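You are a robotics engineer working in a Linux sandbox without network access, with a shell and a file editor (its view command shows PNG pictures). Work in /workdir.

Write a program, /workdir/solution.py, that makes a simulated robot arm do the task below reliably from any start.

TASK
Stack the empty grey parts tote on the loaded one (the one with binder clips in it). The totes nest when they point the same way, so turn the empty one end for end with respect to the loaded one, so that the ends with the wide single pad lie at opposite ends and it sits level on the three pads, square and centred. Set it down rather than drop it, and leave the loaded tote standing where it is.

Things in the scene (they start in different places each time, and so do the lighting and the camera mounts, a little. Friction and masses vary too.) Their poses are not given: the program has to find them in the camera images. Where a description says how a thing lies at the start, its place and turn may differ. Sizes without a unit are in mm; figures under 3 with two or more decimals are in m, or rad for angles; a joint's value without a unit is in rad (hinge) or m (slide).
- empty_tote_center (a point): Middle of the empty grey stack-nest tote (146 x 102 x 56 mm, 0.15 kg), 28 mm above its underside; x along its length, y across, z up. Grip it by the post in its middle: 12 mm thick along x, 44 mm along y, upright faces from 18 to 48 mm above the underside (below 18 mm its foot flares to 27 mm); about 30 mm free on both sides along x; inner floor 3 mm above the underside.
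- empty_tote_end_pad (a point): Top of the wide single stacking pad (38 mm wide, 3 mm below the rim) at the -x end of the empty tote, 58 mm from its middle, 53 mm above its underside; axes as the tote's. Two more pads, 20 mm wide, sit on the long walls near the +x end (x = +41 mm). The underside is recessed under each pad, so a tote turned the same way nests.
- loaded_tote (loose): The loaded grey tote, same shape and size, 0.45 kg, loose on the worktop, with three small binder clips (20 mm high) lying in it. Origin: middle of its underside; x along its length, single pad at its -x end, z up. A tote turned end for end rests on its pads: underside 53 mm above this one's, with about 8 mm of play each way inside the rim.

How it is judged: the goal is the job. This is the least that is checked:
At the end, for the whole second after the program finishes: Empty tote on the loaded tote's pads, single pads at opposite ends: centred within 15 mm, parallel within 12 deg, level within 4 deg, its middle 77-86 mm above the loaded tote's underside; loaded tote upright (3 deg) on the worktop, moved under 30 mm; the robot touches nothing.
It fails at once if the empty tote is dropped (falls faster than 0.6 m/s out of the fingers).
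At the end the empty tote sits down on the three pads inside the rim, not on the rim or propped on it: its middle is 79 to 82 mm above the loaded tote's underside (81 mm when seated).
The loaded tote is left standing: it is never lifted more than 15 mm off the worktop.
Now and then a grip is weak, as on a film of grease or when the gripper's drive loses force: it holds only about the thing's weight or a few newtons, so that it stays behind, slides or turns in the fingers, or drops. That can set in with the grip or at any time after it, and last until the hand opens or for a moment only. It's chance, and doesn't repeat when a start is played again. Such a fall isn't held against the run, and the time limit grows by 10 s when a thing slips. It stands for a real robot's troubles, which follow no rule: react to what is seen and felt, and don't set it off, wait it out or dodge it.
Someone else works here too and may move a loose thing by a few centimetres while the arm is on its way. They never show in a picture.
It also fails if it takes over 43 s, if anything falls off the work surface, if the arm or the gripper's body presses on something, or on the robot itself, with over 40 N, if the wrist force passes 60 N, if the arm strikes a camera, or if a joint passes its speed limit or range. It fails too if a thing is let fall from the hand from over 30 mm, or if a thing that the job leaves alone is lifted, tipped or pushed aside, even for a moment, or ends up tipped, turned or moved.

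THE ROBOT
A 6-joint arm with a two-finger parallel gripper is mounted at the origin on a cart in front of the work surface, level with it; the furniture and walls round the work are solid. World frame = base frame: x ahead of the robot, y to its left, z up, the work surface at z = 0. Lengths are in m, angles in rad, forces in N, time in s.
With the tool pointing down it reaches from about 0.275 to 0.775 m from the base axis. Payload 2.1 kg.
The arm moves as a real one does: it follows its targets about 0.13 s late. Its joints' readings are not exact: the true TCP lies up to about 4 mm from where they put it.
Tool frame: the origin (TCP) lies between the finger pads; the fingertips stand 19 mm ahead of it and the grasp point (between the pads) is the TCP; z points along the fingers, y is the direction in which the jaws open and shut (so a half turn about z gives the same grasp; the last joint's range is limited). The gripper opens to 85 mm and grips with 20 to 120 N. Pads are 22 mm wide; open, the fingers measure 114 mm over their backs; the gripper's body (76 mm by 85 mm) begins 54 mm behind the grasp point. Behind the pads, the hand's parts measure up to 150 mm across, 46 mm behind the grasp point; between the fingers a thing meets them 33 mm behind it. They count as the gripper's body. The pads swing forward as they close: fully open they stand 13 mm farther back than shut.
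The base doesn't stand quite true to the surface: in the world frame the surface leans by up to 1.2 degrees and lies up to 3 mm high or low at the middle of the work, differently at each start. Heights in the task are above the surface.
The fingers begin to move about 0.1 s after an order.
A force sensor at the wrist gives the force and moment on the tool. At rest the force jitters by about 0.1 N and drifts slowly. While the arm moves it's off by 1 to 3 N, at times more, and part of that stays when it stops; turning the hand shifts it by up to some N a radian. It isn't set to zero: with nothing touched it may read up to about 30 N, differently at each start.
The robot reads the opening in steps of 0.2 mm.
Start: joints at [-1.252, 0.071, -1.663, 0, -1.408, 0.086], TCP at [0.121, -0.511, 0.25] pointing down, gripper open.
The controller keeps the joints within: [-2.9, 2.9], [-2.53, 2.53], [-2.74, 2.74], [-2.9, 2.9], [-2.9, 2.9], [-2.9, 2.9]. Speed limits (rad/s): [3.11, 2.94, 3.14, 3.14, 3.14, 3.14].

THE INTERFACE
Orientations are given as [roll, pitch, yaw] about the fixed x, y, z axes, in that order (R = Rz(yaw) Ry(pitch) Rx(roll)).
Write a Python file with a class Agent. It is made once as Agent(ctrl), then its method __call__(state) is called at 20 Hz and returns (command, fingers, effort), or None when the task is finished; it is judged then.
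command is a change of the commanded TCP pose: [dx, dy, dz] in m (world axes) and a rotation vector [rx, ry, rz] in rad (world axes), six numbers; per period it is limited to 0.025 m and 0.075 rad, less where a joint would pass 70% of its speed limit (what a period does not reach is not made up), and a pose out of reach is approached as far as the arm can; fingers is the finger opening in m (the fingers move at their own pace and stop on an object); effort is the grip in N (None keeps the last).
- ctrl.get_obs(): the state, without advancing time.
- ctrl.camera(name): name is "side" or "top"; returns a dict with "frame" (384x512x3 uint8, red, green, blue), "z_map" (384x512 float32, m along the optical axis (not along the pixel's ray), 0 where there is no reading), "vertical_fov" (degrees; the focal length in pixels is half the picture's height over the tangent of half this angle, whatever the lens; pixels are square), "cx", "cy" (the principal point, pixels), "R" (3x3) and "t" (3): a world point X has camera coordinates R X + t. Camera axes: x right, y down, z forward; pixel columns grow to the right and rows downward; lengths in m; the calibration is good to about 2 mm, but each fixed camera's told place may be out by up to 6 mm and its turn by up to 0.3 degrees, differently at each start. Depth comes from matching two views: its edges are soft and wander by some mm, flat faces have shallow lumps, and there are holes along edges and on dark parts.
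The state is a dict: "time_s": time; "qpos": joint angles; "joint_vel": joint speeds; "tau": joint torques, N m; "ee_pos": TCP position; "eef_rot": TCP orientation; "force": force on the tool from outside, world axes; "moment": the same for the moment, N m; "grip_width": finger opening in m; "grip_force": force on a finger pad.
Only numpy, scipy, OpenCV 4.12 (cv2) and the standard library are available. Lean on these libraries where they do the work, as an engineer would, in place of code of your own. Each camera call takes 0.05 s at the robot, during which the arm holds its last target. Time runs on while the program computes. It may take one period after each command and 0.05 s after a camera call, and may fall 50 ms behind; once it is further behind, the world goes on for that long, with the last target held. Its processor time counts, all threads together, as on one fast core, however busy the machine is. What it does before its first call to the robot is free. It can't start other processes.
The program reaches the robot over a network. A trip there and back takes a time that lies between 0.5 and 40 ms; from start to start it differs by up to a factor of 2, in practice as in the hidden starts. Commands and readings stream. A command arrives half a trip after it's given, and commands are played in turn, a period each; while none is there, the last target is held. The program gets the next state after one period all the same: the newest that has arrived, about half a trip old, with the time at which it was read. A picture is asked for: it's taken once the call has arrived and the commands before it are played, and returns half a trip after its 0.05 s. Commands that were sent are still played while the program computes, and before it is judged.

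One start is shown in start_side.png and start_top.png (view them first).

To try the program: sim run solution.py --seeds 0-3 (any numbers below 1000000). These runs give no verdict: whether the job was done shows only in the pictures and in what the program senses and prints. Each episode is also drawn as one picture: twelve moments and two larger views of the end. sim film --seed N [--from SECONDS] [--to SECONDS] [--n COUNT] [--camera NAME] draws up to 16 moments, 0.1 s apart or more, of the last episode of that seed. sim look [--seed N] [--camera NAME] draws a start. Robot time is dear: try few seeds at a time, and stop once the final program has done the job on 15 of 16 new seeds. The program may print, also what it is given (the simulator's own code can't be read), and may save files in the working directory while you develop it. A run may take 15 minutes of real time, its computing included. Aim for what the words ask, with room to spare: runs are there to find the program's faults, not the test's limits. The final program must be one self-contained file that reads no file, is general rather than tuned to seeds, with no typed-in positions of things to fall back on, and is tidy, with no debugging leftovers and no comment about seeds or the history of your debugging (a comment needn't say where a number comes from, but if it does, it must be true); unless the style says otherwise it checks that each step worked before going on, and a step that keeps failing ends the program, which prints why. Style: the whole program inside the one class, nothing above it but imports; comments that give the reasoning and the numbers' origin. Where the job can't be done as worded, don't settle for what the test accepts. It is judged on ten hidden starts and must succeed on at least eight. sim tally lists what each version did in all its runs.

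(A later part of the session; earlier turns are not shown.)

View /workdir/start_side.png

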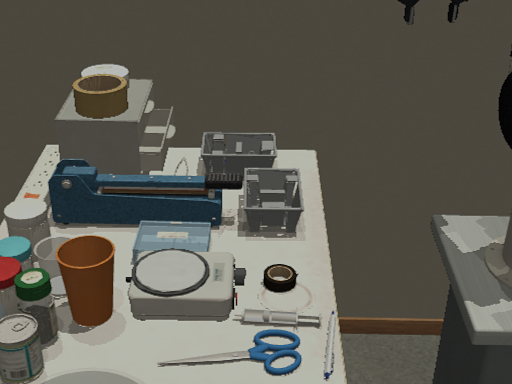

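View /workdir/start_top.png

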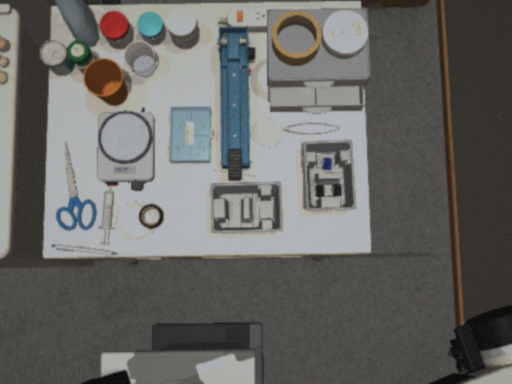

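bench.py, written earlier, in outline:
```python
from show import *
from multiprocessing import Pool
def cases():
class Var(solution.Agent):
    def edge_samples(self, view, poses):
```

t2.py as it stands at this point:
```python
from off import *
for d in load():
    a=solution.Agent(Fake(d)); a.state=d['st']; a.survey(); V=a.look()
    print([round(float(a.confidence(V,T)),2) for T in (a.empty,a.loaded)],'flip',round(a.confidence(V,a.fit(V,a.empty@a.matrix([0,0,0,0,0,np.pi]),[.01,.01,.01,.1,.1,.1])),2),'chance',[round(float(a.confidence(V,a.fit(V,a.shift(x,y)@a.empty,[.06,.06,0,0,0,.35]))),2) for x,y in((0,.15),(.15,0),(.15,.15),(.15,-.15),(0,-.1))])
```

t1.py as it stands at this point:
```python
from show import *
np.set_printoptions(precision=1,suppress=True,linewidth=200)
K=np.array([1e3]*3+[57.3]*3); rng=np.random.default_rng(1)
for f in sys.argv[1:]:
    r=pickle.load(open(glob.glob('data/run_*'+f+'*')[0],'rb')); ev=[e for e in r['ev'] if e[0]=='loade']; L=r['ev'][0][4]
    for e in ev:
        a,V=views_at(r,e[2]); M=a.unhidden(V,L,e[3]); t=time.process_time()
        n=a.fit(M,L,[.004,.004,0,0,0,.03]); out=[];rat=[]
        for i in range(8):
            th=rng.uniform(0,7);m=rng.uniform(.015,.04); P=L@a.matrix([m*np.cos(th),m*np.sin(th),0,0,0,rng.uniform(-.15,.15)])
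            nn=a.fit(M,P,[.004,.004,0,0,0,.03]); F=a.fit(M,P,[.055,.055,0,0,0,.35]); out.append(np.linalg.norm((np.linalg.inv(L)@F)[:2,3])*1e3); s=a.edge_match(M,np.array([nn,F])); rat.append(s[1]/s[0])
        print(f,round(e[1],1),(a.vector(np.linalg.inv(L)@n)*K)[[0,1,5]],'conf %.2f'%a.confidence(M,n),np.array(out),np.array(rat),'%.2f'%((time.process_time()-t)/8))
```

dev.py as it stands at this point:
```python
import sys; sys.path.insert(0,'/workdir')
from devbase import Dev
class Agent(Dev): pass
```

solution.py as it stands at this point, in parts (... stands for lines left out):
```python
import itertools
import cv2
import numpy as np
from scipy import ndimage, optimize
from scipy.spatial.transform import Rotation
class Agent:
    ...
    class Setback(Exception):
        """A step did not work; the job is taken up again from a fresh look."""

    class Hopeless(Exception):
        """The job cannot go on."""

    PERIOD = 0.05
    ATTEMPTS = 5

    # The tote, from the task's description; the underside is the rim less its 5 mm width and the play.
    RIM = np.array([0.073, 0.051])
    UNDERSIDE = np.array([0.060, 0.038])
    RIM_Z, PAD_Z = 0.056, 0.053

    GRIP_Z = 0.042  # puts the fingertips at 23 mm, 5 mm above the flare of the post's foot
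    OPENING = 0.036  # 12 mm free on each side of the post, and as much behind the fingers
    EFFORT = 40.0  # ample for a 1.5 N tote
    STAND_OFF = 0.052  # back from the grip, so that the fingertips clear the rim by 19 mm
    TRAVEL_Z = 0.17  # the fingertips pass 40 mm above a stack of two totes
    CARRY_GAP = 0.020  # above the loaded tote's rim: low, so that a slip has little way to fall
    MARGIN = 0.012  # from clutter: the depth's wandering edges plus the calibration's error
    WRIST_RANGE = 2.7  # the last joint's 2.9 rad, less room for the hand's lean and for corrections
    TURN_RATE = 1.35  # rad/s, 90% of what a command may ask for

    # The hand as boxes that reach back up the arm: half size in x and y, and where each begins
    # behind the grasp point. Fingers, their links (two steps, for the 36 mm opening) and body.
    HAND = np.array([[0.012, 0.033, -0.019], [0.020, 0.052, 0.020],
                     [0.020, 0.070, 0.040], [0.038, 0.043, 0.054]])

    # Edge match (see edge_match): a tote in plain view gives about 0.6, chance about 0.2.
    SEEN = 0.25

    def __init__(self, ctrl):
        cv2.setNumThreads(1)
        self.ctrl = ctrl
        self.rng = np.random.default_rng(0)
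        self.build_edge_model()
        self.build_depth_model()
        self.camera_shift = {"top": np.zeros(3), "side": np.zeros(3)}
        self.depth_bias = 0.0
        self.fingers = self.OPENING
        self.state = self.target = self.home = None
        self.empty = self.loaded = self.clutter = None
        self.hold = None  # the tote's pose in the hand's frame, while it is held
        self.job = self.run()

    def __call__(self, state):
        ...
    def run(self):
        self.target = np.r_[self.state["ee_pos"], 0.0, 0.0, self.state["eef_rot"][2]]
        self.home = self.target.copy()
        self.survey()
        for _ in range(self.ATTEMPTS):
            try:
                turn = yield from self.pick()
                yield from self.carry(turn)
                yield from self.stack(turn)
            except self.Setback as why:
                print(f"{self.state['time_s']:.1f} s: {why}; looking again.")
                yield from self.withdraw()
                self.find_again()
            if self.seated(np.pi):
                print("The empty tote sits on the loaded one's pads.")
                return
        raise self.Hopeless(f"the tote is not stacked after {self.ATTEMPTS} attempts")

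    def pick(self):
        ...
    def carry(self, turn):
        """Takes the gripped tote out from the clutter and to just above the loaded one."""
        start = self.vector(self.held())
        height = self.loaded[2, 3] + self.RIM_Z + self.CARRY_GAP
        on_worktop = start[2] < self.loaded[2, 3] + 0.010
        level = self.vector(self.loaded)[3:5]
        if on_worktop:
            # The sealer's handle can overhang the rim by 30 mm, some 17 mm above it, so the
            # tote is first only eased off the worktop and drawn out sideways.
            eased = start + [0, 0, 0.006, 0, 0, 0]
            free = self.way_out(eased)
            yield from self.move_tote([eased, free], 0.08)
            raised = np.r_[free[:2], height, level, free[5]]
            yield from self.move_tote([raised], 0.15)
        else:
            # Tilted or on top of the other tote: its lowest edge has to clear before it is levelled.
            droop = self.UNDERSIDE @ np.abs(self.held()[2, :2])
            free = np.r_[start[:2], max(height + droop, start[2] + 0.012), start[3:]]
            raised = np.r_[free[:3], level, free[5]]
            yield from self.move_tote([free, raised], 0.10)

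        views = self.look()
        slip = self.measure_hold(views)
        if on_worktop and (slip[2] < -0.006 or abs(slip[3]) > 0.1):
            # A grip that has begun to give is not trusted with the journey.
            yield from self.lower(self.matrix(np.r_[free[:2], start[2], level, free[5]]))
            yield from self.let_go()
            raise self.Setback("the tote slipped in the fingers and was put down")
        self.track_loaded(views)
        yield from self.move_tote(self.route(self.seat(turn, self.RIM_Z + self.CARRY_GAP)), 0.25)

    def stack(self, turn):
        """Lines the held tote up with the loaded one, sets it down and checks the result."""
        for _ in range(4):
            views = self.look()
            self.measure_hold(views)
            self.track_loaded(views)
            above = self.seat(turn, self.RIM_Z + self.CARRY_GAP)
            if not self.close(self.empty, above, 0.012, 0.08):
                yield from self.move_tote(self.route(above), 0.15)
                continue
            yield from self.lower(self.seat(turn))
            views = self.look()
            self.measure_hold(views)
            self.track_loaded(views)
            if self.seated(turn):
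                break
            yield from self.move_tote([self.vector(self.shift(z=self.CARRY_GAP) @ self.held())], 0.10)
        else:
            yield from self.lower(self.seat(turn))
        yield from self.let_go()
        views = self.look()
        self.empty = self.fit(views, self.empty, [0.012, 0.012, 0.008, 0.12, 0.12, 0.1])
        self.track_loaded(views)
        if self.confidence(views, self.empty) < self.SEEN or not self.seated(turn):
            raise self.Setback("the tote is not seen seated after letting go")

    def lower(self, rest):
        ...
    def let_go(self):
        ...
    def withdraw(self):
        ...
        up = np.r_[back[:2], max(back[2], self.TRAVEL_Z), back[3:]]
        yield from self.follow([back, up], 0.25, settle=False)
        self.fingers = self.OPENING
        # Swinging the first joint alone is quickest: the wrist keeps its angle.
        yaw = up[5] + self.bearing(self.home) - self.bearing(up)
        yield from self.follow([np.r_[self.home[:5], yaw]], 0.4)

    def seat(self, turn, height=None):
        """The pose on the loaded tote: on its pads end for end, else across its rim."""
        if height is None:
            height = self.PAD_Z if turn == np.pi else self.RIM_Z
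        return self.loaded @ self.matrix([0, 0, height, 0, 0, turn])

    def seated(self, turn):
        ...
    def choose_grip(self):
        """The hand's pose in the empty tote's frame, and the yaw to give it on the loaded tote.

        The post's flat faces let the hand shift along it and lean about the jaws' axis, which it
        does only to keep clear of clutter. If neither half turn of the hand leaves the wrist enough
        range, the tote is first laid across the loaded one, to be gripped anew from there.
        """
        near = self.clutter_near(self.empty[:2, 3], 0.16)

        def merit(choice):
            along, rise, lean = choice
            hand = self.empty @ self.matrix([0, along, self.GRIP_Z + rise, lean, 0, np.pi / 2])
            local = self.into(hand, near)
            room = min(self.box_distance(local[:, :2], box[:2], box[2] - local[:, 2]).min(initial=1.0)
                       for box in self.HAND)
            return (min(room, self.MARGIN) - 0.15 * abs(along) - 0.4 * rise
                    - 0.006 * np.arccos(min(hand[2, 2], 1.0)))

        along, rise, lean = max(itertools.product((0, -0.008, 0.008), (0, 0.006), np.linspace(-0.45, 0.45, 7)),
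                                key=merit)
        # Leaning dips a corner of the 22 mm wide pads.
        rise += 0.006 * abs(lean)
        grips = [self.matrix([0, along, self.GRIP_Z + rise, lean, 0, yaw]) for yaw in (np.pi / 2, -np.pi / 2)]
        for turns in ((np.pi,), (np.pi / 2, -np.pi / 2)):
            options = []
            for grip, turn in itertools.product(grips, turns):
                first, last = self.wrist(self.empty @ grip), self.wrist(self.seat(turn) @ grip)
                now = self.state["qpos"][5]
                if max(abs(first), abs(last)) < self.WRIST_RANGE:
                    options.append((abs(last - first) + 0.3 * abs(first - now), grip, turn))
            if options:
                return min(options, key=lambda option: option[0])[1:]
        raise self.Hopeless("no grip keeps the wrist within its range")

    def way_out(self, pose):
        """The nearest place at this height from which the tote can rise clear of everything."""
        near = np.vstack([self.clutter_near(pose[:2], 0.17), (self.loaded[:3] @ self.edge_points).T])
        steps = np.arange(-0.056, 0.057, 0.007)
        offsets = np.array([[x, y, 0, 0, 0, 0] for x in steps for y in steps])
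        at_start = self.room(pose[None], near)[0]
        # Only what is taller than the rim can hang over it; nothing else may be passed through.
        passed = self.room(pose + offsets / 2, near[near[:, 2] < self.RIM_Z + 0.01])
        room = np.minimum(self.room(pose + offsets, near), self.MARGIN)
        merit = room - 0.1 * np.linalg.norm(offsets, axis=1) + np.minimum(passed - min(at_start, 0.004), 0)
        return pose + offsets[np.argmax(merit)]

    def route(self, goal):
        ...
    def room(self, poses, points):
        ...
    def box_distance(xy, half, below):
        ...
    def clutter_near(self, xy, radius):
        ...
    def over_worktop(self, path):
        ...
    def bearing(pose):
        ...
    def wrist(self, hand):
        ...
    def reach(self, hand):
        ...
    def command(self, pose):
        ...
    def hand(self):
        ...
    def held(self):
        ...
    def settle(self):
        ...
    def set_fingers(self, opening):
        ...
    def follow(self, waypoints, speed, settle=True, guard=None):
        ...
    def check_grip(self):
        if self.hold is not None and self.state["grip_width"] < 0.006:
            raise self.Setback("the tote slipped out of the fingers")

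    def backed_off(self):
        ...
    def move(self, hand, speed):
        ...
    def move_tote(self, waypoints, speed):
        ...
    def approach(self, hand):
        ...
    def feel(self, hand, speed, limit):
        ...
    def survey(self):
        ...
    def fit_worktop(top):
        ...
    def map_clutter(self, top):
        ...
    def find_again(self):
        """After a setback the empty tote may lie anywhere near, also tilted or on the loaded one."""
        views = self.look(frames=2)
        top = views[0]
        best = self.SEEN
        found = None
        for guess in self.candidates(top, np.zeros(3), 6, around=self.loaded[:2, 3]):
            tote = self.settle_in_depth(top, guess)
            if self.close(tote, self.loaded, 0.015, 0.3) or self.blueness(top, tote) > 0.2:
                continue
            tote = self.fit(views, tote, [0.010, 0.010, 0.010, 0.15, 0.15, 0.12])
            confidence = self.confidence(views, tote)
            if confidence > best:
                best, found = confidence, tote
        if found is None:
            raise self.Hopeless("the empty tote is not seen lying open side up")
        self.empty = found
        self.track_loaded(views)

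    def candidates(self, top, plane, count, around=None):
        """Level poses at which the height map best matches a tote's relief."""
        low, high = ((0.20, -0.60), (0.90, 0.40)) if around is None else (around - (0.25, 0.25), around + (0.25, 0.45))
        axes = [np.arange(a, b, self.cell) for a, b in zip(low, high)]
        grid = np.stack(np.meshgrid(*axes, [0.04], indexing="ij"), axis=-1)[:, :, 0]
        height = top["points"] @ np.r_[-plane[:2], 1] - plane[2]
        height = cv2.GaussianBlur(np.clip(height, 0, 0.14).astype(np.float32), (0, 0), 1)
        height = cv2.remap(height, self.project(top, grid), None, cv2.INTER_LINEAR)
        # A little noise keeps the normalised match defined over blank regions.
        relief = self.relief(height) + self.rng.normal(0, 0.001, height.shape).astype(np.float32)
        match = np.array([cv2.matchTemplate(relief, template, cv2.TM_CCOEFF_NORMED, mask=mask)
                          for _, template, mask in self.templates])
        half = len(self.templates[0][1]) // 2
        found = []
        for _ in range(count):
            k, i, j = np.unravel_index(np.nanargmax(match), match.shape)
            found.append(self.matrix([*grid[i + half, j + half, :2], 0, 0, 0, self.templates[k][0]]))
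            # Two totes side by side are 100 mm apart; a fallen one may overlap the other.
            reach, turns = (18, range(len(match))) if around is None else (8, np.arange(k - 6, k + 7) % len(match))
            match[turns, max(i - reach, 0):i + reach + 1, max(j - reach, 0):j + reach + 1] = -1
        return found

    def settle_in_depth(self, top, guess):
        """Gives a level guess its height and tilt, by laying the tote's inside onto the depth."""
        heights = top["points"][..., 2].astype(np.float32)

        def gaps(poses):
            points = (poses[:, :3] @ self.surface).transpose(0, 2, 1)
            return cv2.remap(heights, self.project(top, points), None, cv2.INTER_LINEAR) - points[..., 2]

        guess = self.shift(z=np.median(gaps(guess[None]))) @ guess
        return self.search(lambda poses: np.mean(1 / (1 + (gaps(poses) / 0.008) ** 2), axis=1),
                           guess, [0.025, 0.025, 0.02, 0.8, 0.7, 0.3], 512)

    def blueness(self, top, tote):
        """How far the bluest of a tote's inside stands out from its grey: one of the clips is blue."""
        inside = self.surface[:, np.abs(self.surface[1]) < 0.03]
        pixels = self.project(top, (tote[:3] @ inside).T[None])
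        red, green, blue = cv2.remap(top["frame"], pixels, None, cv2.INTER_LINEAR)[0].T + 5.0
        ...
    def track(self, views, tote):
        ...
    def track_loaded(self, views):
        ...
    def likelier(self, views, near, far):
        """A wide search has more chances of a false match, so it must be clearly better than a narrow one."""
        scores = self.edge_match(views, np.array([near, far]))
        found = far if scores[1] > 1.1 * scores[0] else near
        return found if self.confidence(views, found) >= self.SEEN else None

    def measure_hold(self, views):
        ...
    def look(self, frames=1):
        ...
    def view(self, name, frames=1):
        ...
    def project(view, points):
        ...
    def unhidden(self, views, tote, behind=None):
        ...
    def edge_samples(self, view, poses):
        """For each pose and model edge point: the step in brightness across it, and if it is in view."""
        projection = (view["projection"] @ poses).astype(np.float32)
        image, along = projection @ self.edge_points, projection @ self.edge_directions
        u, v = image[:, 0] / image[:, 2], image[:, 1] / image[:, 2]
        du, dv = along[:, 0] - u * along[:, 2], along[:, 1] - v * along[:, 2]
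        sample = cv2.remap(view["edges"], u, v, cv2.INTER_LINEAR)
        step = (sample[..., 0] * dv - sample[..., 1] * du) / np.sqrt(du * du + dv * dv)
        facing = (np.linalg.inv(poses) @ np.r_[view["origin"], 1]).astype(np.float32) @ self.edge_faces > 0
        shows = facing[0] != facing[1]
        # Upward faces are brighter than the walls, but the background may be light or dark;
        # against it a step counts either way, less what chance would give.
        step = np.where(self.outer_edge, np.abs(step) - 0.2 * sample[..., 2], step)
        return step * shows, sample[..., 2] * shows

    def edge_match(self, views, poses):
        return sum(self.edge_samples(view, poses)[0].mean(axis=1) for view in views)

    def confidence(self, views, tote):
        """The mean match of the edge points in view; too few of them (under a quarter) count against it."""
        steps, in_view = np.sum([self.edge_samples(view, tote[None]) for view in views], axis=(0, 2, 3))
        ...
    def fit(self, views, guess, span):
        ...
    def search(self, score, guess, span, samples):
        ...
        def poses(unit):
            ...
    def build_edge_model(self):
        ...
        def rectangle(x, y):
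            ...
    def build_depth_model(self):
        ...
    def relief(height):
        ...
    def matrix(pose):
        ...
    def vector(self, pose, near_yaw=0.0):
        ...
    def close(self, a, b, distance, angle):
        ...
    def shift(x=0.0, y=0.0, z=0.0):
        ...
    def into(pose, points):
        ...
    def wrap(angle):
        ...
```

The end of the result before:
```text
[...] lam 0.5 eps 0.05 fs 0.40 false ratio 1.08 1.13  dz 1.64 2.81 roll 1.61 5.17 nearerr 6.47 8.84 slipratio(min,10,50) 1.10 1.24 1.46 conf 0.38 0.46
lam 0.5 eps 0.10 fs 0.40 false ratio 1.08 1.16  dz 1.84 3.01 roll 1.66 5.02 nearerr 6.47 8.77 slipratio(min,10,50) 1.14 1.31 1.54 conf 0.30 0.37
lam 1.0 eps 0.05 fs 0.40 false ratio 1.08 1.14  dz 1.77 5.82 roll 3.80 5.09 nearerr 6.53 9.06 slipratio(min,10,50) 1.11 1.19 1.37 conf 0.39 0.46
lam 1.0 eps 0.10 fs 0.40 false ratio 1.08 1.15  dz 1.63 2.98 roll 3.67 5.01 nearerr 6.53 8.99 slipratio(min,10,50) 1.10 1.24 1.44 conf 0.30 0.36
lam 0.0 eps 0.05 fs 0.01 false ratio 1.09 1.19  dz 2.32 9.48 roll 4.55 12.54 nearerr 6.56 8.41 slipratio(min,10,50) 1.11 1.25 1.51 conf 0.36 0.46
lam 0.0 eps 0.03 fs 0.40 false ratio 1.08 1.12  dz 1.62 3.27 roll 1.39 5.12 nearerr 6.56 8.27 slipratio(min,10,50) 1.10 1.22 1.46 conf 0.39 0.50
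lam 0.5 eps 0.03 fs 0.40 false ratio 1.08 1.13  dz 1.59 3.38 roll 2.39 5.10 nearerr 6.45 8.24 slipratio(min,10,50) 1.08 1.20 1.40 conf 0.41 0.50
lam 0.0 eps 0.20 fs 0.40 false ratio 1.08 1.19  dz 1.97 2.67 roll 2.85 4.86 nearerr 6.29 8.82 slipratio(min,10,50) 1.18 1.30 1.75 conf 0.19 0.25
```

```bash
cd /workdir; python3 - <<'E'
s=open('solution.py').read()
a=s.index('        facing = (np.linalg.inv'); b=s.index('    def edge_match')
s=s[:a]+'''        eye = (np.linalg.inv(poses) @ np.r_[view["origin"], 1]).astype(np.float32)
        facing = eye @ self.edge_faces > 0
        # A tote seen nearly edge-on would pile all its edges onto any one strong line, so a view
        # flatter than the side camera's (sine 0.45) counts for less.
        steepness = eye[:, 2:3] / np.linalg.norm(eye[:, :3], axis=1, keepdims=True)
        weight = (facing[0] != facing[1]) * np.clip(steepness / 0.4, 0, 1)
        # Upward faces are mostly brighter than the walls, but the background may be light or dark.
        # What chance would give is taken off.
        step = np.where(self.outer_edge, np.abs(step) - 0.2 * sample[..., 2],
                        np.maximum(step, -0.3 * step) - 0.13 * sample[..., 2])
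        return step * weight, sample[..., 2] * weight

'''+s[b:]
s=s.replace("0.05 ** 2","0.07 ** 2")
open('solution.py','w').write(s)
E
cat > b2.py <<'E'
from bench import *
a=solution.Agent(None)
for n,t,T,W in cases():
    near=a.fit(W,T,[.018,.018,.001,0,0,.02]); far=a.fit(W,near,[.008,.02,.028,.5,0,.02]); s=a.edge_match(W,np.array([near,far]))
    print(n,t,'%.2f %.2f'%(s[1]/s[0],a.confidence(W,near)),a.vector(np.linalg.inv(T)@near)*K,a.vector(np.linalg.inv(near)@far)*K,a.vector(far)[2:5]*K[2:5])
r=pickle.load(open(glob.glob('data/run_*502767*')[0],'rb'))
for e in r['ev']:
    if e[0]=='again':
        a,V=views_at(r,e[2]); a.loaded=e[4]; a.empty=e[3]; a.find_again(); print(a.vector(np.linalg.inv(a.seat(np.pi))@a.empty)*K,a.confidence(V,a.empty))
E
OMP_NUM_THREADS=1 python3 b2.py; python3 t2.py; python3 t1.py 512746 491876 502767 | cut -c1-170
```

```text
440182 8.3 1.07 0.54 [-0.1  0.1 -0.   0.  -0.  -0. ] [ 0.3  0.3  0.1  0.3 -0.  -0.5] [72.3  0.7 -0.5]
440182 10.5 1.00 0.42 [ 0.2  0.  -0.  -0.   0.  -0.4] [-0.  -0.3 -0.  -0.3 -0.  -0. ] [75.   1.8 -0.5]
440182 12.7 1.01 0.41 [ 0.7 -0.2 -0.5 -0.   0.  -0.1] [-0.1  0.1 -0.5 -0.5  0.  -0.5] [50.8 -0.3  0.1]
491876 8.2 1.00 0.42 [ 0.1 -0.3 -0.2  0.   0.  -0. ] [-0.2  0.   0.2 -0.1  0.   0. ] [76.2  0.  -1. ]
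491876 10.5 1.00 0.34 [ 0.2 -0.   0.   0.  -0.   0.3] [-0.   0.   0.   0.   0.   0.1] [78.4  1.4 -1.7]
491876 11.3 1.05 0.37 [-0.2 -0.9  0.5 -0.   0.   0.8] [ 0.2  0.1 -0.6 -0.2 -0.  -0.5] [74.8  1.4  0.2]
491876 13.4 1.01 0.40 [ 0.3 -0.3 -1.   0.   0.   0.4] [-0.1  1.   0.5  1.2 -0.   0.2] [54.  -1.4 -2. ]
512746 7.1 1.08 0.51 [-0.3 -0.2  0.   0.   0.  -0.1] [ 0.   4.9  2.2  5.1  0.  -0.7] [76.2  1.3  6. ]
512746 9.0 1.00 0.40 [ 0.3  0.   0.2  0.   0.  -0.3] [ 0.   0.5  0.1  0.3 -0.  -0.4] [76.8 -0.3  0.5]
512746 11.4 1.00 0.39 [-0.   0.2  0.   0.   0.  -0.1] [ 0. -0. -0. -0. -0.  0.] [51.9  0.3  1.1]
477704 7.9 1.00 0.56 [-0.9  0.1 -0.9 -0.  -0.  -0. ] [ 0.  0.  0.  0. -0.  0.] [74.  -0.2  0.7]
477704 9.8 1.03 0.45 [ 0.1 -0.5  0.3  0.  -0.   0.4] [-0.3  2.2 -0.5  1.3  0.  -1.1] [76.1 -1.5  1.1]
477704 12.1 1.04 0.47 [ 0.1  0.2 -0.1  0.  -0.  -0.2] [ 0.   1.4  0.2  1.3 -0.  -1.1] [56.2 -1.5  1.1]
477704 20.5 1.00 0.48 [ 0.1 -0.2  0.2 -0.  -0.  -0.1] [ 0.2 -0.1  0.1  0.1  0.  -0. ] [77.9 -0.4  0.6]
477704 22.7 1.00 0.47 [-0.2  0.1 -0.3 -0.   0.   0. ] [-0.  -0.  -0.1 -0.2  0.   0.1] [76.3 -0.1  0.9]
477704 25.1 1.06 0.51 [ 0.  0.  0. -0.  0.  0.] [-0.6 -1.5  0.7 -1.  -0.   0.2] [52.9  0.1  1.7]
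495404 9.2 1.02 0.50 [ 0.1 -0.4  0.2  0.   0.   0.1] [ 0.  -1.2  0.1 -0.9  0.   0.3] [76.8  1.3 -1. ]
495404 12.6 1.00 0.43 [-0.2  0.4  0.2 -0.   0.  -0. ] [ 0.1 -0.   0.1  0.2  0.   0. ] [75.6  0.6 -0.7]
495404 15.0 1.01 0.42 [-0.2 -0.   0.  -0.   0.   0. ] [0.1 0.5 0.  0.4 0.  0.4] [52.8  0.7 -0.9]
502767 9.2 1.00 0.47 [-1.   0.  -0.8  0.   0.   0.2] [ 0.  0.  0. -0. -0.  0.] [73.8 -0.4 -0.5]
502767 11.3 1.11 0.38 [ 2.1  8.5  0.1 -0.  -0.   0.4] [-0.  -5.2 -1.1 -4.7 -0.  -0.2] [74.7  4.2 -1. ]
502767 12.6 1.13 0.43 [ 1.   7.4 -1.  -0.  -0.   0. ] [-0.3  3.1 -2.5  0.7  0.  -0. ] [101.8 -22.6   2.1]
502767 13.9 1.13 0.36 [ 0.   8.3 -0.  -0.   0.   1.1] [ 2.2 -5.3 -1.2 -4.5  0.  -1.1] [79.2  4.7 -0.8]
502767 15.2 1.06 0.43 [ 0.7  7.4 -1.  -0.  -0.   0.1] [-0.2  0.9 -1.8  0.2  0.  -0.1] [ 99.2 -26.2   2.6]
502767 30.3 1.01 0.36 [ 0.3  0.3  0.8 -0.  -0.  -0.3] [-0.2 -2.3  0.2 -1.2 -0.   1.1] [77.3  0.8 -0.7]
502767 32.6 1.02 0.39 [ 0.6 -1.4 -0.4 -0.  -0.   1.1] [ 0.   0.7  0.3  0.6 -0.   0.1] [54.2 -1.2 -0.7]
502767 33.7 1.04 0.37 [ 0.6 -1.5  0.1 -0.   0.   1.1] [-0.  -1.4  1.2 -1.5 -0.  -0.1] [76.1  0.9 -1. ]
502767 35.1 1.06 0.43 [-0.5 -3.3 -1.   0.  -0.   0.2] [-0.3  0.3 -1.7 -0.3  0.  -0. ] [ 98.5 -27.4   2.7]
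502767 36.5 1.05 0.36 [-0.  -0.7  1.   0.   0.   0.1] [ 0.1 -1.4  0.6 -1.2 -0.   0.4] [79.8  0.1 -0.2]
502767 38.7 1.05 0.37 [ 0.9 -2.1 -0.4 -0.  -0.   1.1] [-0.2 -0.5  2.6 -0.5  0.  -0.7] [56.8  0.6 -0.5]
696528 7.5 1.01 0.47 [-0.3  0.3  0.5  0.  -0.   0.5] [ 0.3  0.5 -0.4  0.7 -0.  -0.2] [72.9  0.5 -1. ]
696528 9.5 1.00 0.39 [-0.5  0.4  0.7  0.  -0.   0.3] [ 0.1 -0.7  0.  -0.5  0.  -0.2] [75.1  0.6  0.2]
696528 11.8 1.00 0.40 [-0.2  0.   0.2  0.   0.   0.2] [-0.4  0.1  0.2 -0.   0.   0. ] [49.8  0.8 -0.3]
[ 1.7 -3.3  0.2 -1.  -0.5 -2.6] 0.45672223
[0.6, 0.56] flip 0.51 chance [0.16, 0.19, 0.15, 0.11, 0.21]
[0.58, 0.49] flip 0.51 chance [0.13, 0.15, 0.15, 0.15, 0.28]
[0.58, 0.51] flip 0.47 chance [0.1, 0.17, 0.11, 0.12, 0.21]
[0.57, 0.54] flip 0.48 chance [0.1, 0.16, 0.14, 0.08, 0.22]
[0.62, 0.56] flip 0.54 chance [0.16, 0.13, 0.14, 0.11, 0.23]
[0.54, 0.52] flip 0.47 chance [0.1, 0.15, 0.11, 0.12, 0.19]
512746 7.1 [-0.6 -0.  -0.2] conf 0.53 [0.6 0.6 0.6 0.5 0.7 0.6 0.6 0.7] [8.1 3.1 7.7 3.1 4.6 2.  2.6 3.6] 0.11
512746 9.0 [-1.5 -1.4 -0.3] conf 0.29 [2.  2.  2.1 2.  2.1 2.  2.  1.9] [ 7.7  1.4  4.3 20.9  3.6  8.2  7.8 13.2] 0.13
512746 11.4 [-2.6  3.1  0.1] conf 0.27 [1.9 2.  4.  2.1 2.  4.3 4.1 2.1] [-40.2   4.2   2.2  12.3   1.3   9.4   2.7   3.5] 0.13
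512746 13.1 [-0.9 -1.6  0.2] conf 0.32 [1.9 1.9 1.9 2.  1.9 1.9 2.  1.8] [  3.4   3.9 -10.6   2.2   3.    5.9   2.6   3.2] 0.13
491876 8.2 [ 0.1 -0.  -0.2] conf 0.56 [0.2 0.1 0.1 0.2 0.2 0.2 0.2 0.2] [10.2 12.   3.6 10.2  4.8  3.1  2.2  3.4] 0.12
491876 10.5 [-0.1 -0.7 -0.3] conf 0.37 [0.8 0.8 0.7 0.8 0.7 0.7 0.7 0.7] [-13.3   9.8   4.3   9.3   8.2  15.5   3.7   3.4] 0.13
491876 11.3 [0.5 0.1 0.1] conf 0.36 [0.5 0.5 0.6 0.5 0.6 0.6 0.6 0.6] [ 45.9 -36.3   4.    2.2   3.7   4.5  16.2   6.5] 0.13
491876 13.4 [1.  2.4 0.5] conf 0.37 [2.6 2.6 2.7 2.6 2.6 2.6 2.6 2.6] [ 11.3  18.2   4.7   6.9   8.6   1.7   2.4 412.3] 0.13
491876 15.0 [ 0.6 -0.   0.3] conf 0.41 [0.7 0.7 0.6 0.6 0.7 0.6 0.6 0.6] [30.2  1.7  2.6  3.7  3.7 -7.5 31.8 12.5] 0.13
502767 3.0 [-0.4 -0.6  0.6] conf 0.50 [0.7 0.7 0.8 0.7 0.7 0.7 0.7 0.7] [ 3.5  4.   4.6  3.5  5.3  5.6  8.9 18.4] 0.11
502767 4.4 [-0.4 -0.4  0.4] conf 0.50 [0.5 0.5 0.6 0.5 0.5 0.5 0.6 0.5] [4.4 3.4 2.1 3.1 3.7 4.4 1.9 5.9] 0.11
502767 9.2 [ 0.3 -0.   0.1] conf 0.49 [0.3 0.1 0.2 0.2 0.2 0.2 0.1 0.2] [  3.9   3.9   3.    4.5   4.4   4.1   4.3 123.9] 0.11
502767 11.3 [-0.1  0.   0.6] conf 0.42 [0.1 0.  0.1 0.1 0.1 0.2 0.  0.1] [ 4.3  2.2  4.9  3.3  4.   2.4 10.   5.1] 0.12
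502767 12.6 [-0.9 -0.4  1.5] conf 0.37 [1.  1.  1.1 1.  1.2 1.1 1.  1.1] [ 2.7  4.2  3.9 10.8  3.2  4.   3.3  2.2] 0.11
502767 13.9 [-0.8 -0.5  1.2] conf 0.44 [0.9 0.8 0.9 0.9 0.8 0.8 0.9 1. ] [2.  3.8 1.8 3.6 2.5 3.5 4.9 2.8] 0.11
502767 15.2 [-0.9 -0.5  1.4] conf 0.42 [1.1 0.9 1.2 1.1 1.  1.1 1.  1. ] [  3.7 -24.9   9.3   4.    2.1   2.2   6.9   3.4] 0.11
502767 20.2 [-0.5 -0.6  0.8] conf 0.37 [0.7 0.7 0.7 0.7 0.7 0.7 0.7 0.8] [ 2.5  2.9  2.3  9.8 11.3  3.6  2.7  2.4] 0.11
502767 22.6 [-0.7  1.  -0.8] conf 0.40 [1.3 1.3 1.2 1.3 1.3 1.3 1.2 1.2] [ 3.6  5.3  7.9 54.4  3.   3.2  2.   3.8] 0.12
502767 25.6 [-1.6  0.2  1.1] conf 0.47 [1.5 1.5 1.6 1.6 1.5 1.6 1.6 1.6] [  5.2  -9.9  13.8 -23.4 -35.2   9.6  12.2  -8.7] 0.12
502767 29.2 [-1.  -0.5  1.3] conf 0.43 [1.1 1.1 1.1 1.1 1.  1.2 1.1 1.1] [13.8 13.8  7.6 10.2  3.9  3.8  5.8  6.8] 0.12
502767 30.3 [-0.4 -0.3  1. ] conf 0.47 [0.5 0.2 0.4 0.5 0.4 0.3 0.5 0.4] [ 3.7  3.4  4.   3.8  2.1 13.3  7.5  3.8] 0.11
502767 32.6 [-1.  -1.7  0.2] conf 0.46 [1.9 2.  4.7 1.9 1.9 2.  4.7 2. ] [-119.5   -9.    20.3   15.7  -22.8    2.6   57.     2.8] 0.13
502767 33.7 [-0.1 -0.5  0.5] conf 0.48 [0.4 0.5 0.5 0.5 0.5 0.5 0.6 0.5] [ 5.5  9.6 17.6  3.4  6.6  5.3  8.2 39.9] 0.12
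502767 35.1 [-0.4 -0.6  0.4] conf 0.50 [0.6 0.7 0.7 0.7 0.6 0.7 0.5 0.6] [80.5  2.8  2.7  3.6  2.1  7.   2.7 11.5] 0.12
502767 36.5 [-0.1  0.1  0.7] conf 0.45 [0.3 0.1 0.2 0.2 0.1 0.1 0.2 0.5] [3.3 5.4 9.2 6.1 3.4 5.2 5.8 1.9] 0.12
502767 38.7 [-0.8 -0.1  1. ] conf 0.49 [0.9 0.9 0.8 1.  0.9 1.  0.9 1. ] [ 1.7  7.5  4.9  5.8 40.2  5.1 11.7  2.6] 0.13
502767 40.5 [-0.7  0.7  0.6] conf 0.46 [0.9 1.1 1.2 0.9 1.  1.1 0.9 0.9] [9.3 4.6 2.  2.6 1.7 8.8 3.2 5. ] 0.12
```

```bash
cd /workdir; python3 - <<'E'
s=open('solution.py').read()
def rep(a,b,n=1):
    global s
    assert s.count(a)>=1,a
    s=s.replace(a,b)
rep("scores[1] > 1.1 * scores[0]","scores[1] > 1.2 * scores[0]")
rep('''        self.empty = self.fit(views, self.empty, [0.012, 0.012, 0.008, 0.12, 0.12, 0.1])
        self.track_loaded(views)
        if self.confidence(views, self.empty) < self.SEEN or not self.seated(turn):
            raise self.Setback("the tote is not seen seated after letting go")
''','''        found = self.at_rest(self.unhidden(views, self.empty), self.empty)
        if found is not None:
            self.empty = found
            self.track_loaded(views)
        if found is None or not self.seated(turn):
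            raise self.Setback("the tote is not seen seated after letting go")
''')
a=s.index('        best = self.SEEN\n'); b=s.index('    def candidates')
s=s[:a]+'''        options = []
        for guess in self.candidates(top, np.zeros(3), 6, around=self.loaded[:2, 3]):
            tote, depth_match = self.settle_in_depth(top, guess)
            if self.close(tote, self.loaded, 0.015, 0.3) or self.blueness(top, tote) > 0.2:
                continue
            tote = self.at_rest(views, tote)
            if tote is not None:
                # The edges place a tote best, but the depth tells its two ends apart better.
                options.append((depth_match + self.confidence(views, tote), tote))
        if not options:
            raise self.Hopeless("the empty tote is not seen lying open side up")
        self.empty = max(options, key=lambda option: option[0])[1]
        self.track_loaded(views)

    def at_rest(self, views, guess):
        """The pose of a tote that lies loose: level on the worktop or the other tote, unless clearly not."""
        free = self.fit(views, guess, [0.012, 0.012, 0.010, 0.15, 0.15, 0.12])
        x, y, z, _, _, yaw = self.vector(np.linalg.inv(self.loaded) @ guess)
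        support = 0.0 if z < self.PAD_Z / 2 else (self.PAD_Z + self.RIM_Z) / 2
        level = self.loaded @ self.matrix([x, y, support, 0, 0, yaw])
        return self.likelier(views, self.fit(views, level, [0.012, 0.012, 0.002, 0, 0, 0.12]), free)

'''+s[b:]
rep('''        guess = self.shift(z=np.median(gaps(guess[None]))) @ guess
        return self.search(lambda poses: np.mean(1 / (1 + (gaps(poses) / 0.008) ** 2), axis=1),
                           guess, [0.025, 0.025, 0.02, 0.8, 0.7, 0.3], 512)
''','''        def match(poses):
            return np.mean(1 / (1 + (gaps(poses) / 0.008) ** 2), axis=1)

        guess = self.shift(z=np.median(gaps(guess[None]))) @ guess
        tote = self.search(match, guess, [0.025, 0.025, 0.02, 0.8, 0.7, 0.3], 512)
        return tote, match(tote[None])[0]
''')
rep('by laying the tote\'s inside onto the depth."""','by laying the tote\'s inside onto the depth.\n\n        Returns the pose and how well it matches, from 0 to 1.\n        """')
rep("a tote in plain view gives about 0.6, chance about 0.2.","a tote in plain view gives about 0.55, chance about 0.15.")
rep('''            if self.seated(np.pi):
                print("The empty tote sits on the loaded one's pads.")
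                return
''','''            if self.seated(np.pi):
                print("The empty tote sits on the loaded one's pads.")
                return
            if self.state["time_s"] > self.time_limit - self.SHORTEST_ATTEMPT:
                raise self.Hopeless("the tote is not seen seated, and there is no time for another attempt")
''')
rep("    ATTEMPTS = 5\n","    ATTEMPTS = 5\n    SHORTEST_ATTEMPT = 10.0  # s, to grip the tote and stack it when it is already close by\n")
rep("        self.depth_bias = 0.0\n","        self.depth_bias = 0.0\n        self.time_limit = 43.0\n")
rep('''            raise self.Setback("the tote slipped in the fingers and was put down")''','''            raise self.slip("the tote slid in the fingers and was put down")''')
rep('''            raise self.Setback("the tote slipped out of the fingers")''','''            raise self.slip("the tote slipped out of the fingers")''')
rep('''    def seat(self, turn''','''    def slip(self, what):
        """The setback for a slip, which the task allows 10 s more for."""
        self.time_limit = 53.0
        return self.Setback(what)

    def seat(self, turn''')
rep('''        slip = self.measure_hold(views)
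        if on_worktop and (slip[2] < -0.006 or abs(slip[3]) > 0.1):''','''        slide = self.measure_hold(views)
        if on_worktop and (slide[2] < -0.006 or abs(slide[3]) > 0.12):''')
open('solution.py','w').write(s)
E
OMP_NUM_THREADS=1 python3 off.py | grep again; sim run dev.py --seeds 23,20,25,11,12,14,31,33
```

```text
again [-0.0002  0.0001  0.0002 -0.     -0.     -0.0003] 0.7670940500000007
again [-0.0002  0.     -0.0001 -0.     -0.      0.0014] 0.9445100560000022
again [ 0.      0.0001  0.     -0.     -0.      0.0003] 0.9657753720000031
again [ 0.0001 -0.0001 -0.0003 -0.      0.      0.0001] 0.9349138290000027
again [-0.0002 -0.0001 -0.0002  0.      0.      0.0016] 0.9481304190000088
again [-0.     -0.0001  0.0001 -0.     -0.     -0.0005] 0.7882241859999937
seed 23: ran (36.54 s, 4.03 s of it while the program computed)
  peaks (forces smoothed over 0.04 s; joint_speed as a share of its limit): {'wrist_N': 15.0, 'joint_speed': 0.51}; upsets: ['empty_tote was moved 27 mm at 2.0 s']
  printed:
    /workdir/data/run_2212978248.pkl
      0.0 survey [ 464.9 -126.2   -0.5   -0.4   -0.5   91.1] [ 460.7 -298.    -0.5   -0.4   -0.5   -6.4]
      0.0 grip [  0.    0.   42.9  -8.6   0.  -90. ] 3.14
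      3.1 empty [ 16.1 -19.5  -0.8] conf 0.45
      3.1 loade [-0.7 -0.5  0.8] conf 0.51
      3.1 grip [  0.    8.   43.8 -17.2   0.  -90. ] 3.14
      4.5 empty [ 0.3 -0.  -0.2] conf 0.45
      4.5 loade [-0.6 -0.2  0.5] conf 0.50
          out [-49.  -7.]
    8.8 s: the tote slipped out of the fingers; looking again.
     11.4 loade [ 0.3  0.  -0. ] conf 0.42
     11.4 again [ 435.9 -119.5   -0.6   -0.4   -0.5   90.3] [ 460.7 -298.    -0.5   -0.4   -0.5   -6.4]
          seated False [  44.4 -174.6  -51.6   -0.    -0.   -83.3]
     11.4 grip [  0.   0.  42.  -0.   0. -90.] 3.14
     14.9 empty [-0.3 -0.2 -0.1] conf 0.43
     14.9 loade [-0.7 -0.2  0.9] conf 0.49
          out [ 0. -0.]
    18.6 s: the tote slipped out of the fingers; looking again.
     21.1 loade [ 0.  -0.  -0.1] conf 0.42
     21.1 again [ 436.  -123.6   -0.6   -0.4   -0.5   90.3] [ 460.7 -298.    -0.5   -0.4   -0.5   -6.4]
          seated False [  44.  -170.5  -51.6   -0.    -0.   -83.3]
     21.1 grip [  0.   0.  42.  -0.   0. -90.] 3.14
     24.4 empty [ 0. -0. -0.] conf 0.45
     24.4 loade [-0.8  0.   0.9] conf 0.49
          out [ 0. -0.]
     28.6 hold [-4.7  0.8 -1.  -0.   0.  -0.1] conf 0.43 w 11.3 f 43 q6 -0.17
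     28.6 loade [-0.1 -0.3  0.5] conf 0.51
          route zmax 75 xmin 435 turn 83
     30.6 hold [2.3 8.9 1.  0.  0.  0.3] conf 0.36 w 11.3 f 43 q6 -1.95
     30.6 loade [-1.  -0.6  1.5] conf 0.43
     33.0 hold [ 0.   1.3  0.2  0.  -0.  -1.1] conf 0.38 w 11.3 f 45 q6 -1.93
     33.0 loade [-0.5  0.3  0.9] conf 0.47
          seated True [-0.2  1.5  1.9 -0.  -0.  -1.1]
     34.8 loade [-0.2  0.5  1.3] conf 0.45
          seated True [-1.  -1.7  0.3 -0.  -0.  -0.6]
          seated True [-1.  -1.7  0.3 -0.  -0.  -0.6]
    The empty tote sits on the loaded one's pads.
      FINAL [-1.  -1.7 53.3 -0.  -0.  -0.6]
seed 20: ran (18.67 s, 1.97 s of it while the program computed)
  peaks (forces smoothed over 0.04 s; joint_speed as a share of its limit): {'wrist_N': 10.09, 'joint_speed': 0.4}; upsets: ['empty_tote was moved 26 mm at 2.0 s']
  printed:
    /workdir/data/run_2213256215.pkl
      0.0 survey [ 452.7  -84.2   -2.    -0.9   -0.5 -116.9] [ 479.5 -312.7    1.5   -0.9   -0.5  -76.1]
      0.0 grip [ 0.  0. 42. -0.  0. 90.] 3.14
      3.1 empty [ -4.8 -26.5   0.3] conf 0.56
      3.1 loade [ 0.1 -0.2 -0.1] conf 0.56
      3.1 grip [ 0.  0. 42. -0.  0. 90.] 3.14
      4.4 empty [ 0.3  0.2 -0. ] conf 0.56
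      4.4 loade [ 0.  -0.2 -0. ] conf 0.56
          out [0. 0.]
      8.5 hold [ 5.5 -0.  -0.4 -0.  -0.  -0.5] conf 0.52 w 11.3 f 43 q6 0.43
      8.5 loade [ 0.1 -0.  -0.2] conf 0.57
          route zmax 77 xmin 413 turn -139
     11.9 hold [-15.5  -6.6   0.9   0.   -0.   -0.3] conf 0.42 w 11.3 f 43 q6 2.40
     11.9 loade [-0.8  0.1 -0.5] conf 0.37
          route zmax 79 xmin 479 turn 0
     12.8 hold [-0.4  1.  -0.9  0.  -0.  -0. ] conf 0.40 w 11.3 f 43 q6 2.40
     12.8 loade [-0.4 -0.5 -0.3] conf 0.34
     15.3 hold [-0.8 -0.3  0.2  0.  -0.  -0. ] conf 0.40 w 11.3 f 45 q6 2.41
     15.3 loade [-1.7 -1.2  0.2] conf 0.32
          seated True [-1.1 -0.4 -0.8  0.   0.  -0. ]
     17.0 loade [-0.8 -1.   0.2] conf 0.32
          seated True [-1.7 -0.8 -0.3  0.   0.   0.5]
          seated True [-1.7 -0.8 -0.3  0.   0.   0.5]
    The empty tote sits on the loaded one's pads.
      FINAL [-1.7 -0.8 52.7  0.   0.   0.5]
seed 25: ran (26.47 s, 2.96 s of it while the program computed)
  peaks (forces smoothed over 0.04 s; joint_speed as a share of its limit): {'wrist_N': 10.38, 'joint_speed': 0.53}
  printed:
    /workdir/data/run_2213230919.pkl
      0.0 survey [430.4 -42.2  -0.   -0.3   0.9 139.5] [ 509.4 -305.1    0.7   -0.3    0.9   82.8]
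      0.0 grip [ 0.  0. 42. -0.  0. 90.] 3.14
      3.2 empty [ 0.  -0.1  0.3] conf 0.58
      3.2 loade [-0.1  0.1  0.1] conf 0.48
          out [ 0. -0.]
    7.0 s: the tote slipped out of the fingers; looking again.
      9.7 loade [0. 0. 0.] conf 0.50
      9.7 again [431.9 -44.2  -0.3  -0.3   0.9 139.5] [ 509.4 -305.1    0.7   -0.3    0.9   82.8]
          seated False [-249.2 -109.5  -53.8    0.     0.  -123.3]
      9.7 grip [ 0.  0. 42. -0.  0. 90.] 3.14
     13.3 empty [-0.   0.   0.1] conf 0.57
     13.3 loade [-0.1  0.1  0.1] conf 0.48
          out [ 0. -0.]
     17.6 hold [-0.8  0.6 -0.4 -0.  -0.  -0.4] conf 0.52 w 11.1 f 43 q6 2.29
     17.6 loade [-0.2  0.1  0.1] conf 0.49
          route zmax 77 xmin 402 turn 124
     20.4 hold [ 4.8 -6.8  1.   0.   0.   0.8] conf 0.37 w 11.1 f 43 q6 -0.33
     20.4 loade [ 0.4  2.  -1.7] conf 0.41
     22.9 hold [-1.2 -0.7  0.3 -0.  -0.  -0.6] conf 0.43 w 11.1 f 44 q6 -0.31
     22.9 loade [1.6 2.4 0.5] conf 0.44
          seated True [-0.9 -0.5 -0.2  0.  -0.  -0.6]
     24.7 loade [ 0.7  2.7 -0.1] conf 0.42
          seated True [ 0.4 -0.   0.4  0.   0.   0. ]
          seated True [ 0.4 -0.   0.4  0.   0.   0. ]
    The empty tote sits on the loaded one's pads.
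      FINAL [ 0.4 -0.  53.4  0.   0.   0. ]
seed 11: ran (17.73 s, 1.59 s of it while the program computed)
  peaks (forces smoothed over 0.04 s; joint_speed as a share of its limit): {'wrist_N': 11.69, 'joint_speed': 0.37}
  printed:
    /workdir/data/run_2213142189.pkl
      0.0 survey [444.1 -65.2  -0.7  -0.5  -0.1  56. ] [ 495.  -293.     0.8   -0.5   -0.1   63.7]
      0.0 grip [ 0.  0. 42. -0.  0. 90.] 3.14
      4.4 empty [-0.1  0.2  0.1] conf 0.48
      4.4 loade [-0.2  0.  -0.1] conf 0.49
          out [ 0. -0.]
      8.6 hold [-1.2  0.3 -0.4  0.   0.   0.1] conf 0.49 w 11.1 f 43 q6 -2.58
      8.6 loade [0. 0. 0.] conf 0.49
          route zmax 77 xmin 402 turn -173
     11.9 hold [ 2.7  7.2  0.7 -0.   0.  -0.4] conf 0.42 w 11.1 f 43 q6 0.01
     11.9 loade [-0.6  0.4 -1.3] conf 0.38
     14.3 hold [-0.2  0.2 -0.6  0.   0.  -0.3] conf 0.45 w 11.1 f 44 q6 0.01
     14.3 loade [ 1.   1.4 -0.9] conf 0.44
          seated True [-0.1  0.5 -0.4  0.  -0.  -0.3]
     16.0 loade [ 0.3  1.5 -0.2] conf 0.42
          seated True [-0.6 -0.1  0.3 -0.  -0.   0. ]
          seated True [-0.6 -0.1  0.3 -0.  -0.   0. ]
    The empty tote sits on the loaded one's pads.
      FINAL [-0.6 -0.1 53.3 -0.  -0.   0. ]
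seed 12: ran (16.11 s, 1.5 s of it while the program computed)
  peaks (forces smoothed over 0.04 s; joint_speed as a share of its limit): {'wrist_N': 13.91, 'joint_speed': 0.52}
  printed:
    /workdir/data/run_2242731614.pkl
      0.0 survey [464.5 -26.9  -1.3  -0.4  -0.8 126.2] [ 442.3 -218.4    0.8   -0.4   -0.8   64.8]
      0.0 grip [ 0.  0. 42. -0.  0. 90.] 3.14
      3.3 empty [ 0.1 -0.  -0. ] conf 0.59
      3.3 loade [-0.1  0.1  0.1] conf 0.57
          out [ 0. -0.]
      7.6 hold [ 0.4 -0.4  0.2 -0.  -0.  -0.8] conf 0.53 w 11.3 f 43 q6 2.56
      7.6 loade [-0.3 -0.3 -0.8] conf 0.57
          route zmax 77 xmin 412 turn 119
     10.2 hold [-2.9  5.   0.1 -0.  -0.   0.6] conf 0.56 w 11.3 f 43 q6 0.06
     10.2 loade [0.4 0.2 0.2] conf 0.58
     12.6 hold [-0.6 -0.1 -0.2 -0.   0.   0.2] conf 0.57 w 11.3 f 44 q6 0.07
     12.6 loade [ 1.2  0.8 -0. ] conf 0.52
          seated True [-0.5 -0.1 -0.6 -0.   0.   0.2]
     14.4 loade [ 1.   0.6 -0. ] conf 0.52
          seated True [ 0.   0.3 -0.4 -0.   0.   0.3]
          seated True [ 0.   0.3 -0.4 -0.   0.   0.3]
    The empty tote sits on the loaded one's pads.
      FINAL [ 0.   0.3 52.6 -0.   0.   0.3]
seed 14: ran (16.12 s, 1.54 s of it while the program computed)
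  peaks (forces smoothed over 0.04 s; joint_speed as a share of its limit): {'wrist_N': 12.3, 'joint_speed': 0.31}
  printed:
    /workdir/data/run_2245390067.pkl
      0.0 survey [438.9 -49.3  -0.7  -0.4  -0.4 167.8] [ 459.3 -251.5    0.6   -0.4   -0.4 -106.8]
      0.0 grip [  0.   0.  42.  -0.   0. -90.] 3.14
      3.5 empty [-0.1  0.  -0.2] conf 0.48
      3.5 loade [-0.  -0.3 -0.1] conf 0.61
          out [-14.  14.]
      8.0 hold [-2.1 -0.7 -0.7  0.  -0.   0.4] conf 0.45 w 11.1 f 43 q6 -1.32
      8.0 loade [-0.  -0.5  0.1] conf 0.61
          route zmax 77 xmin 402 turn -95
     10.2 hold [ 6.1  2.4  0.1 -0.   0.  -0.8] conf 0.46 w 11.1 f 43 q6 -0.11
     10.2 loade [ 1.4  0.1 -0.3] conf 0.48
     12.7 hold [-0.2  0.   0.1 -0.   0.  -0. ] conf 0.47 w 11.1 f 44 q6 -0.13
     12.7 loade [-2.5 -0.3 -0.2] conf 0.50
          seated True [-0.2 -0.1 -0.4 -0.   0.  -0. ]
     14.4 loade [ 1.5  0.  -0.4] conf 0.53
          seated True [-0.6 -0.2 -0.1  0.   0.  -0.1]
          seated True [-0.6 -0.2 -0.1  0.   0.  -0.1]
    The empty tote sits on the loaded one's pads.
      FINAL [-0.6 -0.2 52.9  0.   0.  -0.1]
seed 31: ran (16.42 s, 1.6 s of it while the program computed)
  peaks (forces smoothed over 0.04 s; joint_speed as a share of its limit): {'wrist_N': 11.9, 'joint_speed': 0.38}; upsets: ['empty_tote was moved 18 mm at 1.9 s']
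  printed:
    /workdir/data/run_2269469051.pkl
      0.0 survey [ 428.1 -152.2   -0.3    0.5   -1.3  102.9] [ 468.9 -319.7   -0.7    0.5   -1.3 -166.7]
      0.0 grip [  0.   0.  42.  -0.   0. -90.] 3.14
      2.8 empty [18.  -3.9  0.2] conf 0.53
      2.8 loade [ 0.3  0.  -0.1] conf 0.58
      2.8 grip [  0.   0.  42.  -0.   0. -90.] 3.14
      4.0 empty [-0.3 -0.2 -0.4] conf 0.53
      4.0 loade [ 0.3  0.1 -0.1] conf 0.57
          out [ 0. -7.]
      8.3 hold [-1.1  0.2 -0.8 -0.  -0.   0. ] conf 0.52 w 11.1 f 43 q6 -0.46
      8.3 loade [ 0.4 -0.1 -0.2] conf 0.57
          route zmax 75 xmin 428 turn -89
     10.7 hold [ 3.3  1.8  0.9  0.   0.  -0.6] conf 0.43 w 11.1 f 43 q6 0.80
     10.7 loade [0.4 0.1 0. ] conf 0.38
     13.1 hold [ 0.  -0.2  0.1 -0.   0.   0.1] conf 0.41 w 11.1 f 44 q6 0.78
     13.1 loade [0.9 0.3 0.1] conf 0.44
          seated True [ 0.1 -0.6 -0.1 -0.  -0.   0.2]
     14.7 loade [ 0.7 -0.4 -0.3] conf 0.44
          seated True [ 0.5 -0.2  0.  -0.  -0.   0.9]
          seated True [ 0.5 -0.2  0.  -0.  -0.   0.9]
    The empty tote sits on the loaded one's pads.
      FINAL [ 0.5 -0.2 53.  -0.  -0.   0.9]
seed 33: ran (17.39 s, 1.62 s of it while the program computed)
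  peaks (forces smoothed over 0.04 s; joint_speed as a share of its limit): {'wrist_N': 15.28, 'joint_speed': 0.68}; upsets: ['empty_tote was moved 18 mm at 2.3 s']
  printed:
    /workdir/data/run_2270723358.pkl
      0.0 survey [434.2 -55.    0.1  -0.3   0.9 146.3] [ 413.8 -317.7    0.2   -0.3    0.9   82.4]
      0.0 grip [ 0.  0. 42. -0.  0. 90.] 3.14
      3.1 empty [-13.2 -12.9  -0.1] conf 0.58
      3.1 loade [ 2.  -0.2  0. ] conf 0.55
      3.1 grip [ 0.   0.  43.8 17.2  0.  90. ] 3.14
      4.6 empty [ 0.1  0.  -0.1] conf 0.59
      4.6 loade [-0.  -0.2  0.1] conf 0.55
          out [-14.  -0.]
      8.9 hold [-1.   0.3 -0.8 -0.  -0.  -0.2] conf 0.54 w 11.1 f 43 q6 2.39
      8.9 loade [-0.  -0.1  0.3] conf 0.54
          route zmax 76 xmin 402 turn 117
     11.5 hold [ 3.1 -2.1 -1.  -0.  -0.   0.7] conf 0.47 w 11.1 f 43 q6 -0.52
     11.5 loade [1.3 0.5 0.3] conf 0.51
     13.9 hold [ 0.6 -0.2 -0.6 -0.  -0.  -0.7] conf 0.50 w 11.1 f 44 q6 -0.60
     13.9 loade [2.  0.8 0.3] conf 0.51
          seated True [ 1.2  0.7 -0.8  0.1 -0.  -0.6]
     15.7 loade [1.2 0.6 0.3] conf 0.51
          seated True [ 0.9  0.5  0.   0.   0.  -0.5]
          seated True [ 0.9  0.5  0.   0.   0.  -0.5]
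    The empty tote sits on the loaded one's pads.
      FINAL [ 0.9  0.5 53.   0.   0.  -0.5]
seed 11 drawn, picture: /workdir/pics/film_24_11.png
seed 12 drawn, picture: /workdir/pics/film_24_12.png
seed 14 drawn, picture: /workdir/pics/film_24_14.png
seed 20 drawn, picture: /workdir/pics/film_24_20.png
seed 23 drawn, picture: /workdir/pics/film_24_23.png
seed 25 drawn, picture: /workdir/pics/film_24_25.png
seed 31 drawn, picture: /workdir/pics/film_24_31.png
seed 33 drawn, picture: /workdir/pics/film_24_33.png
8 run
```

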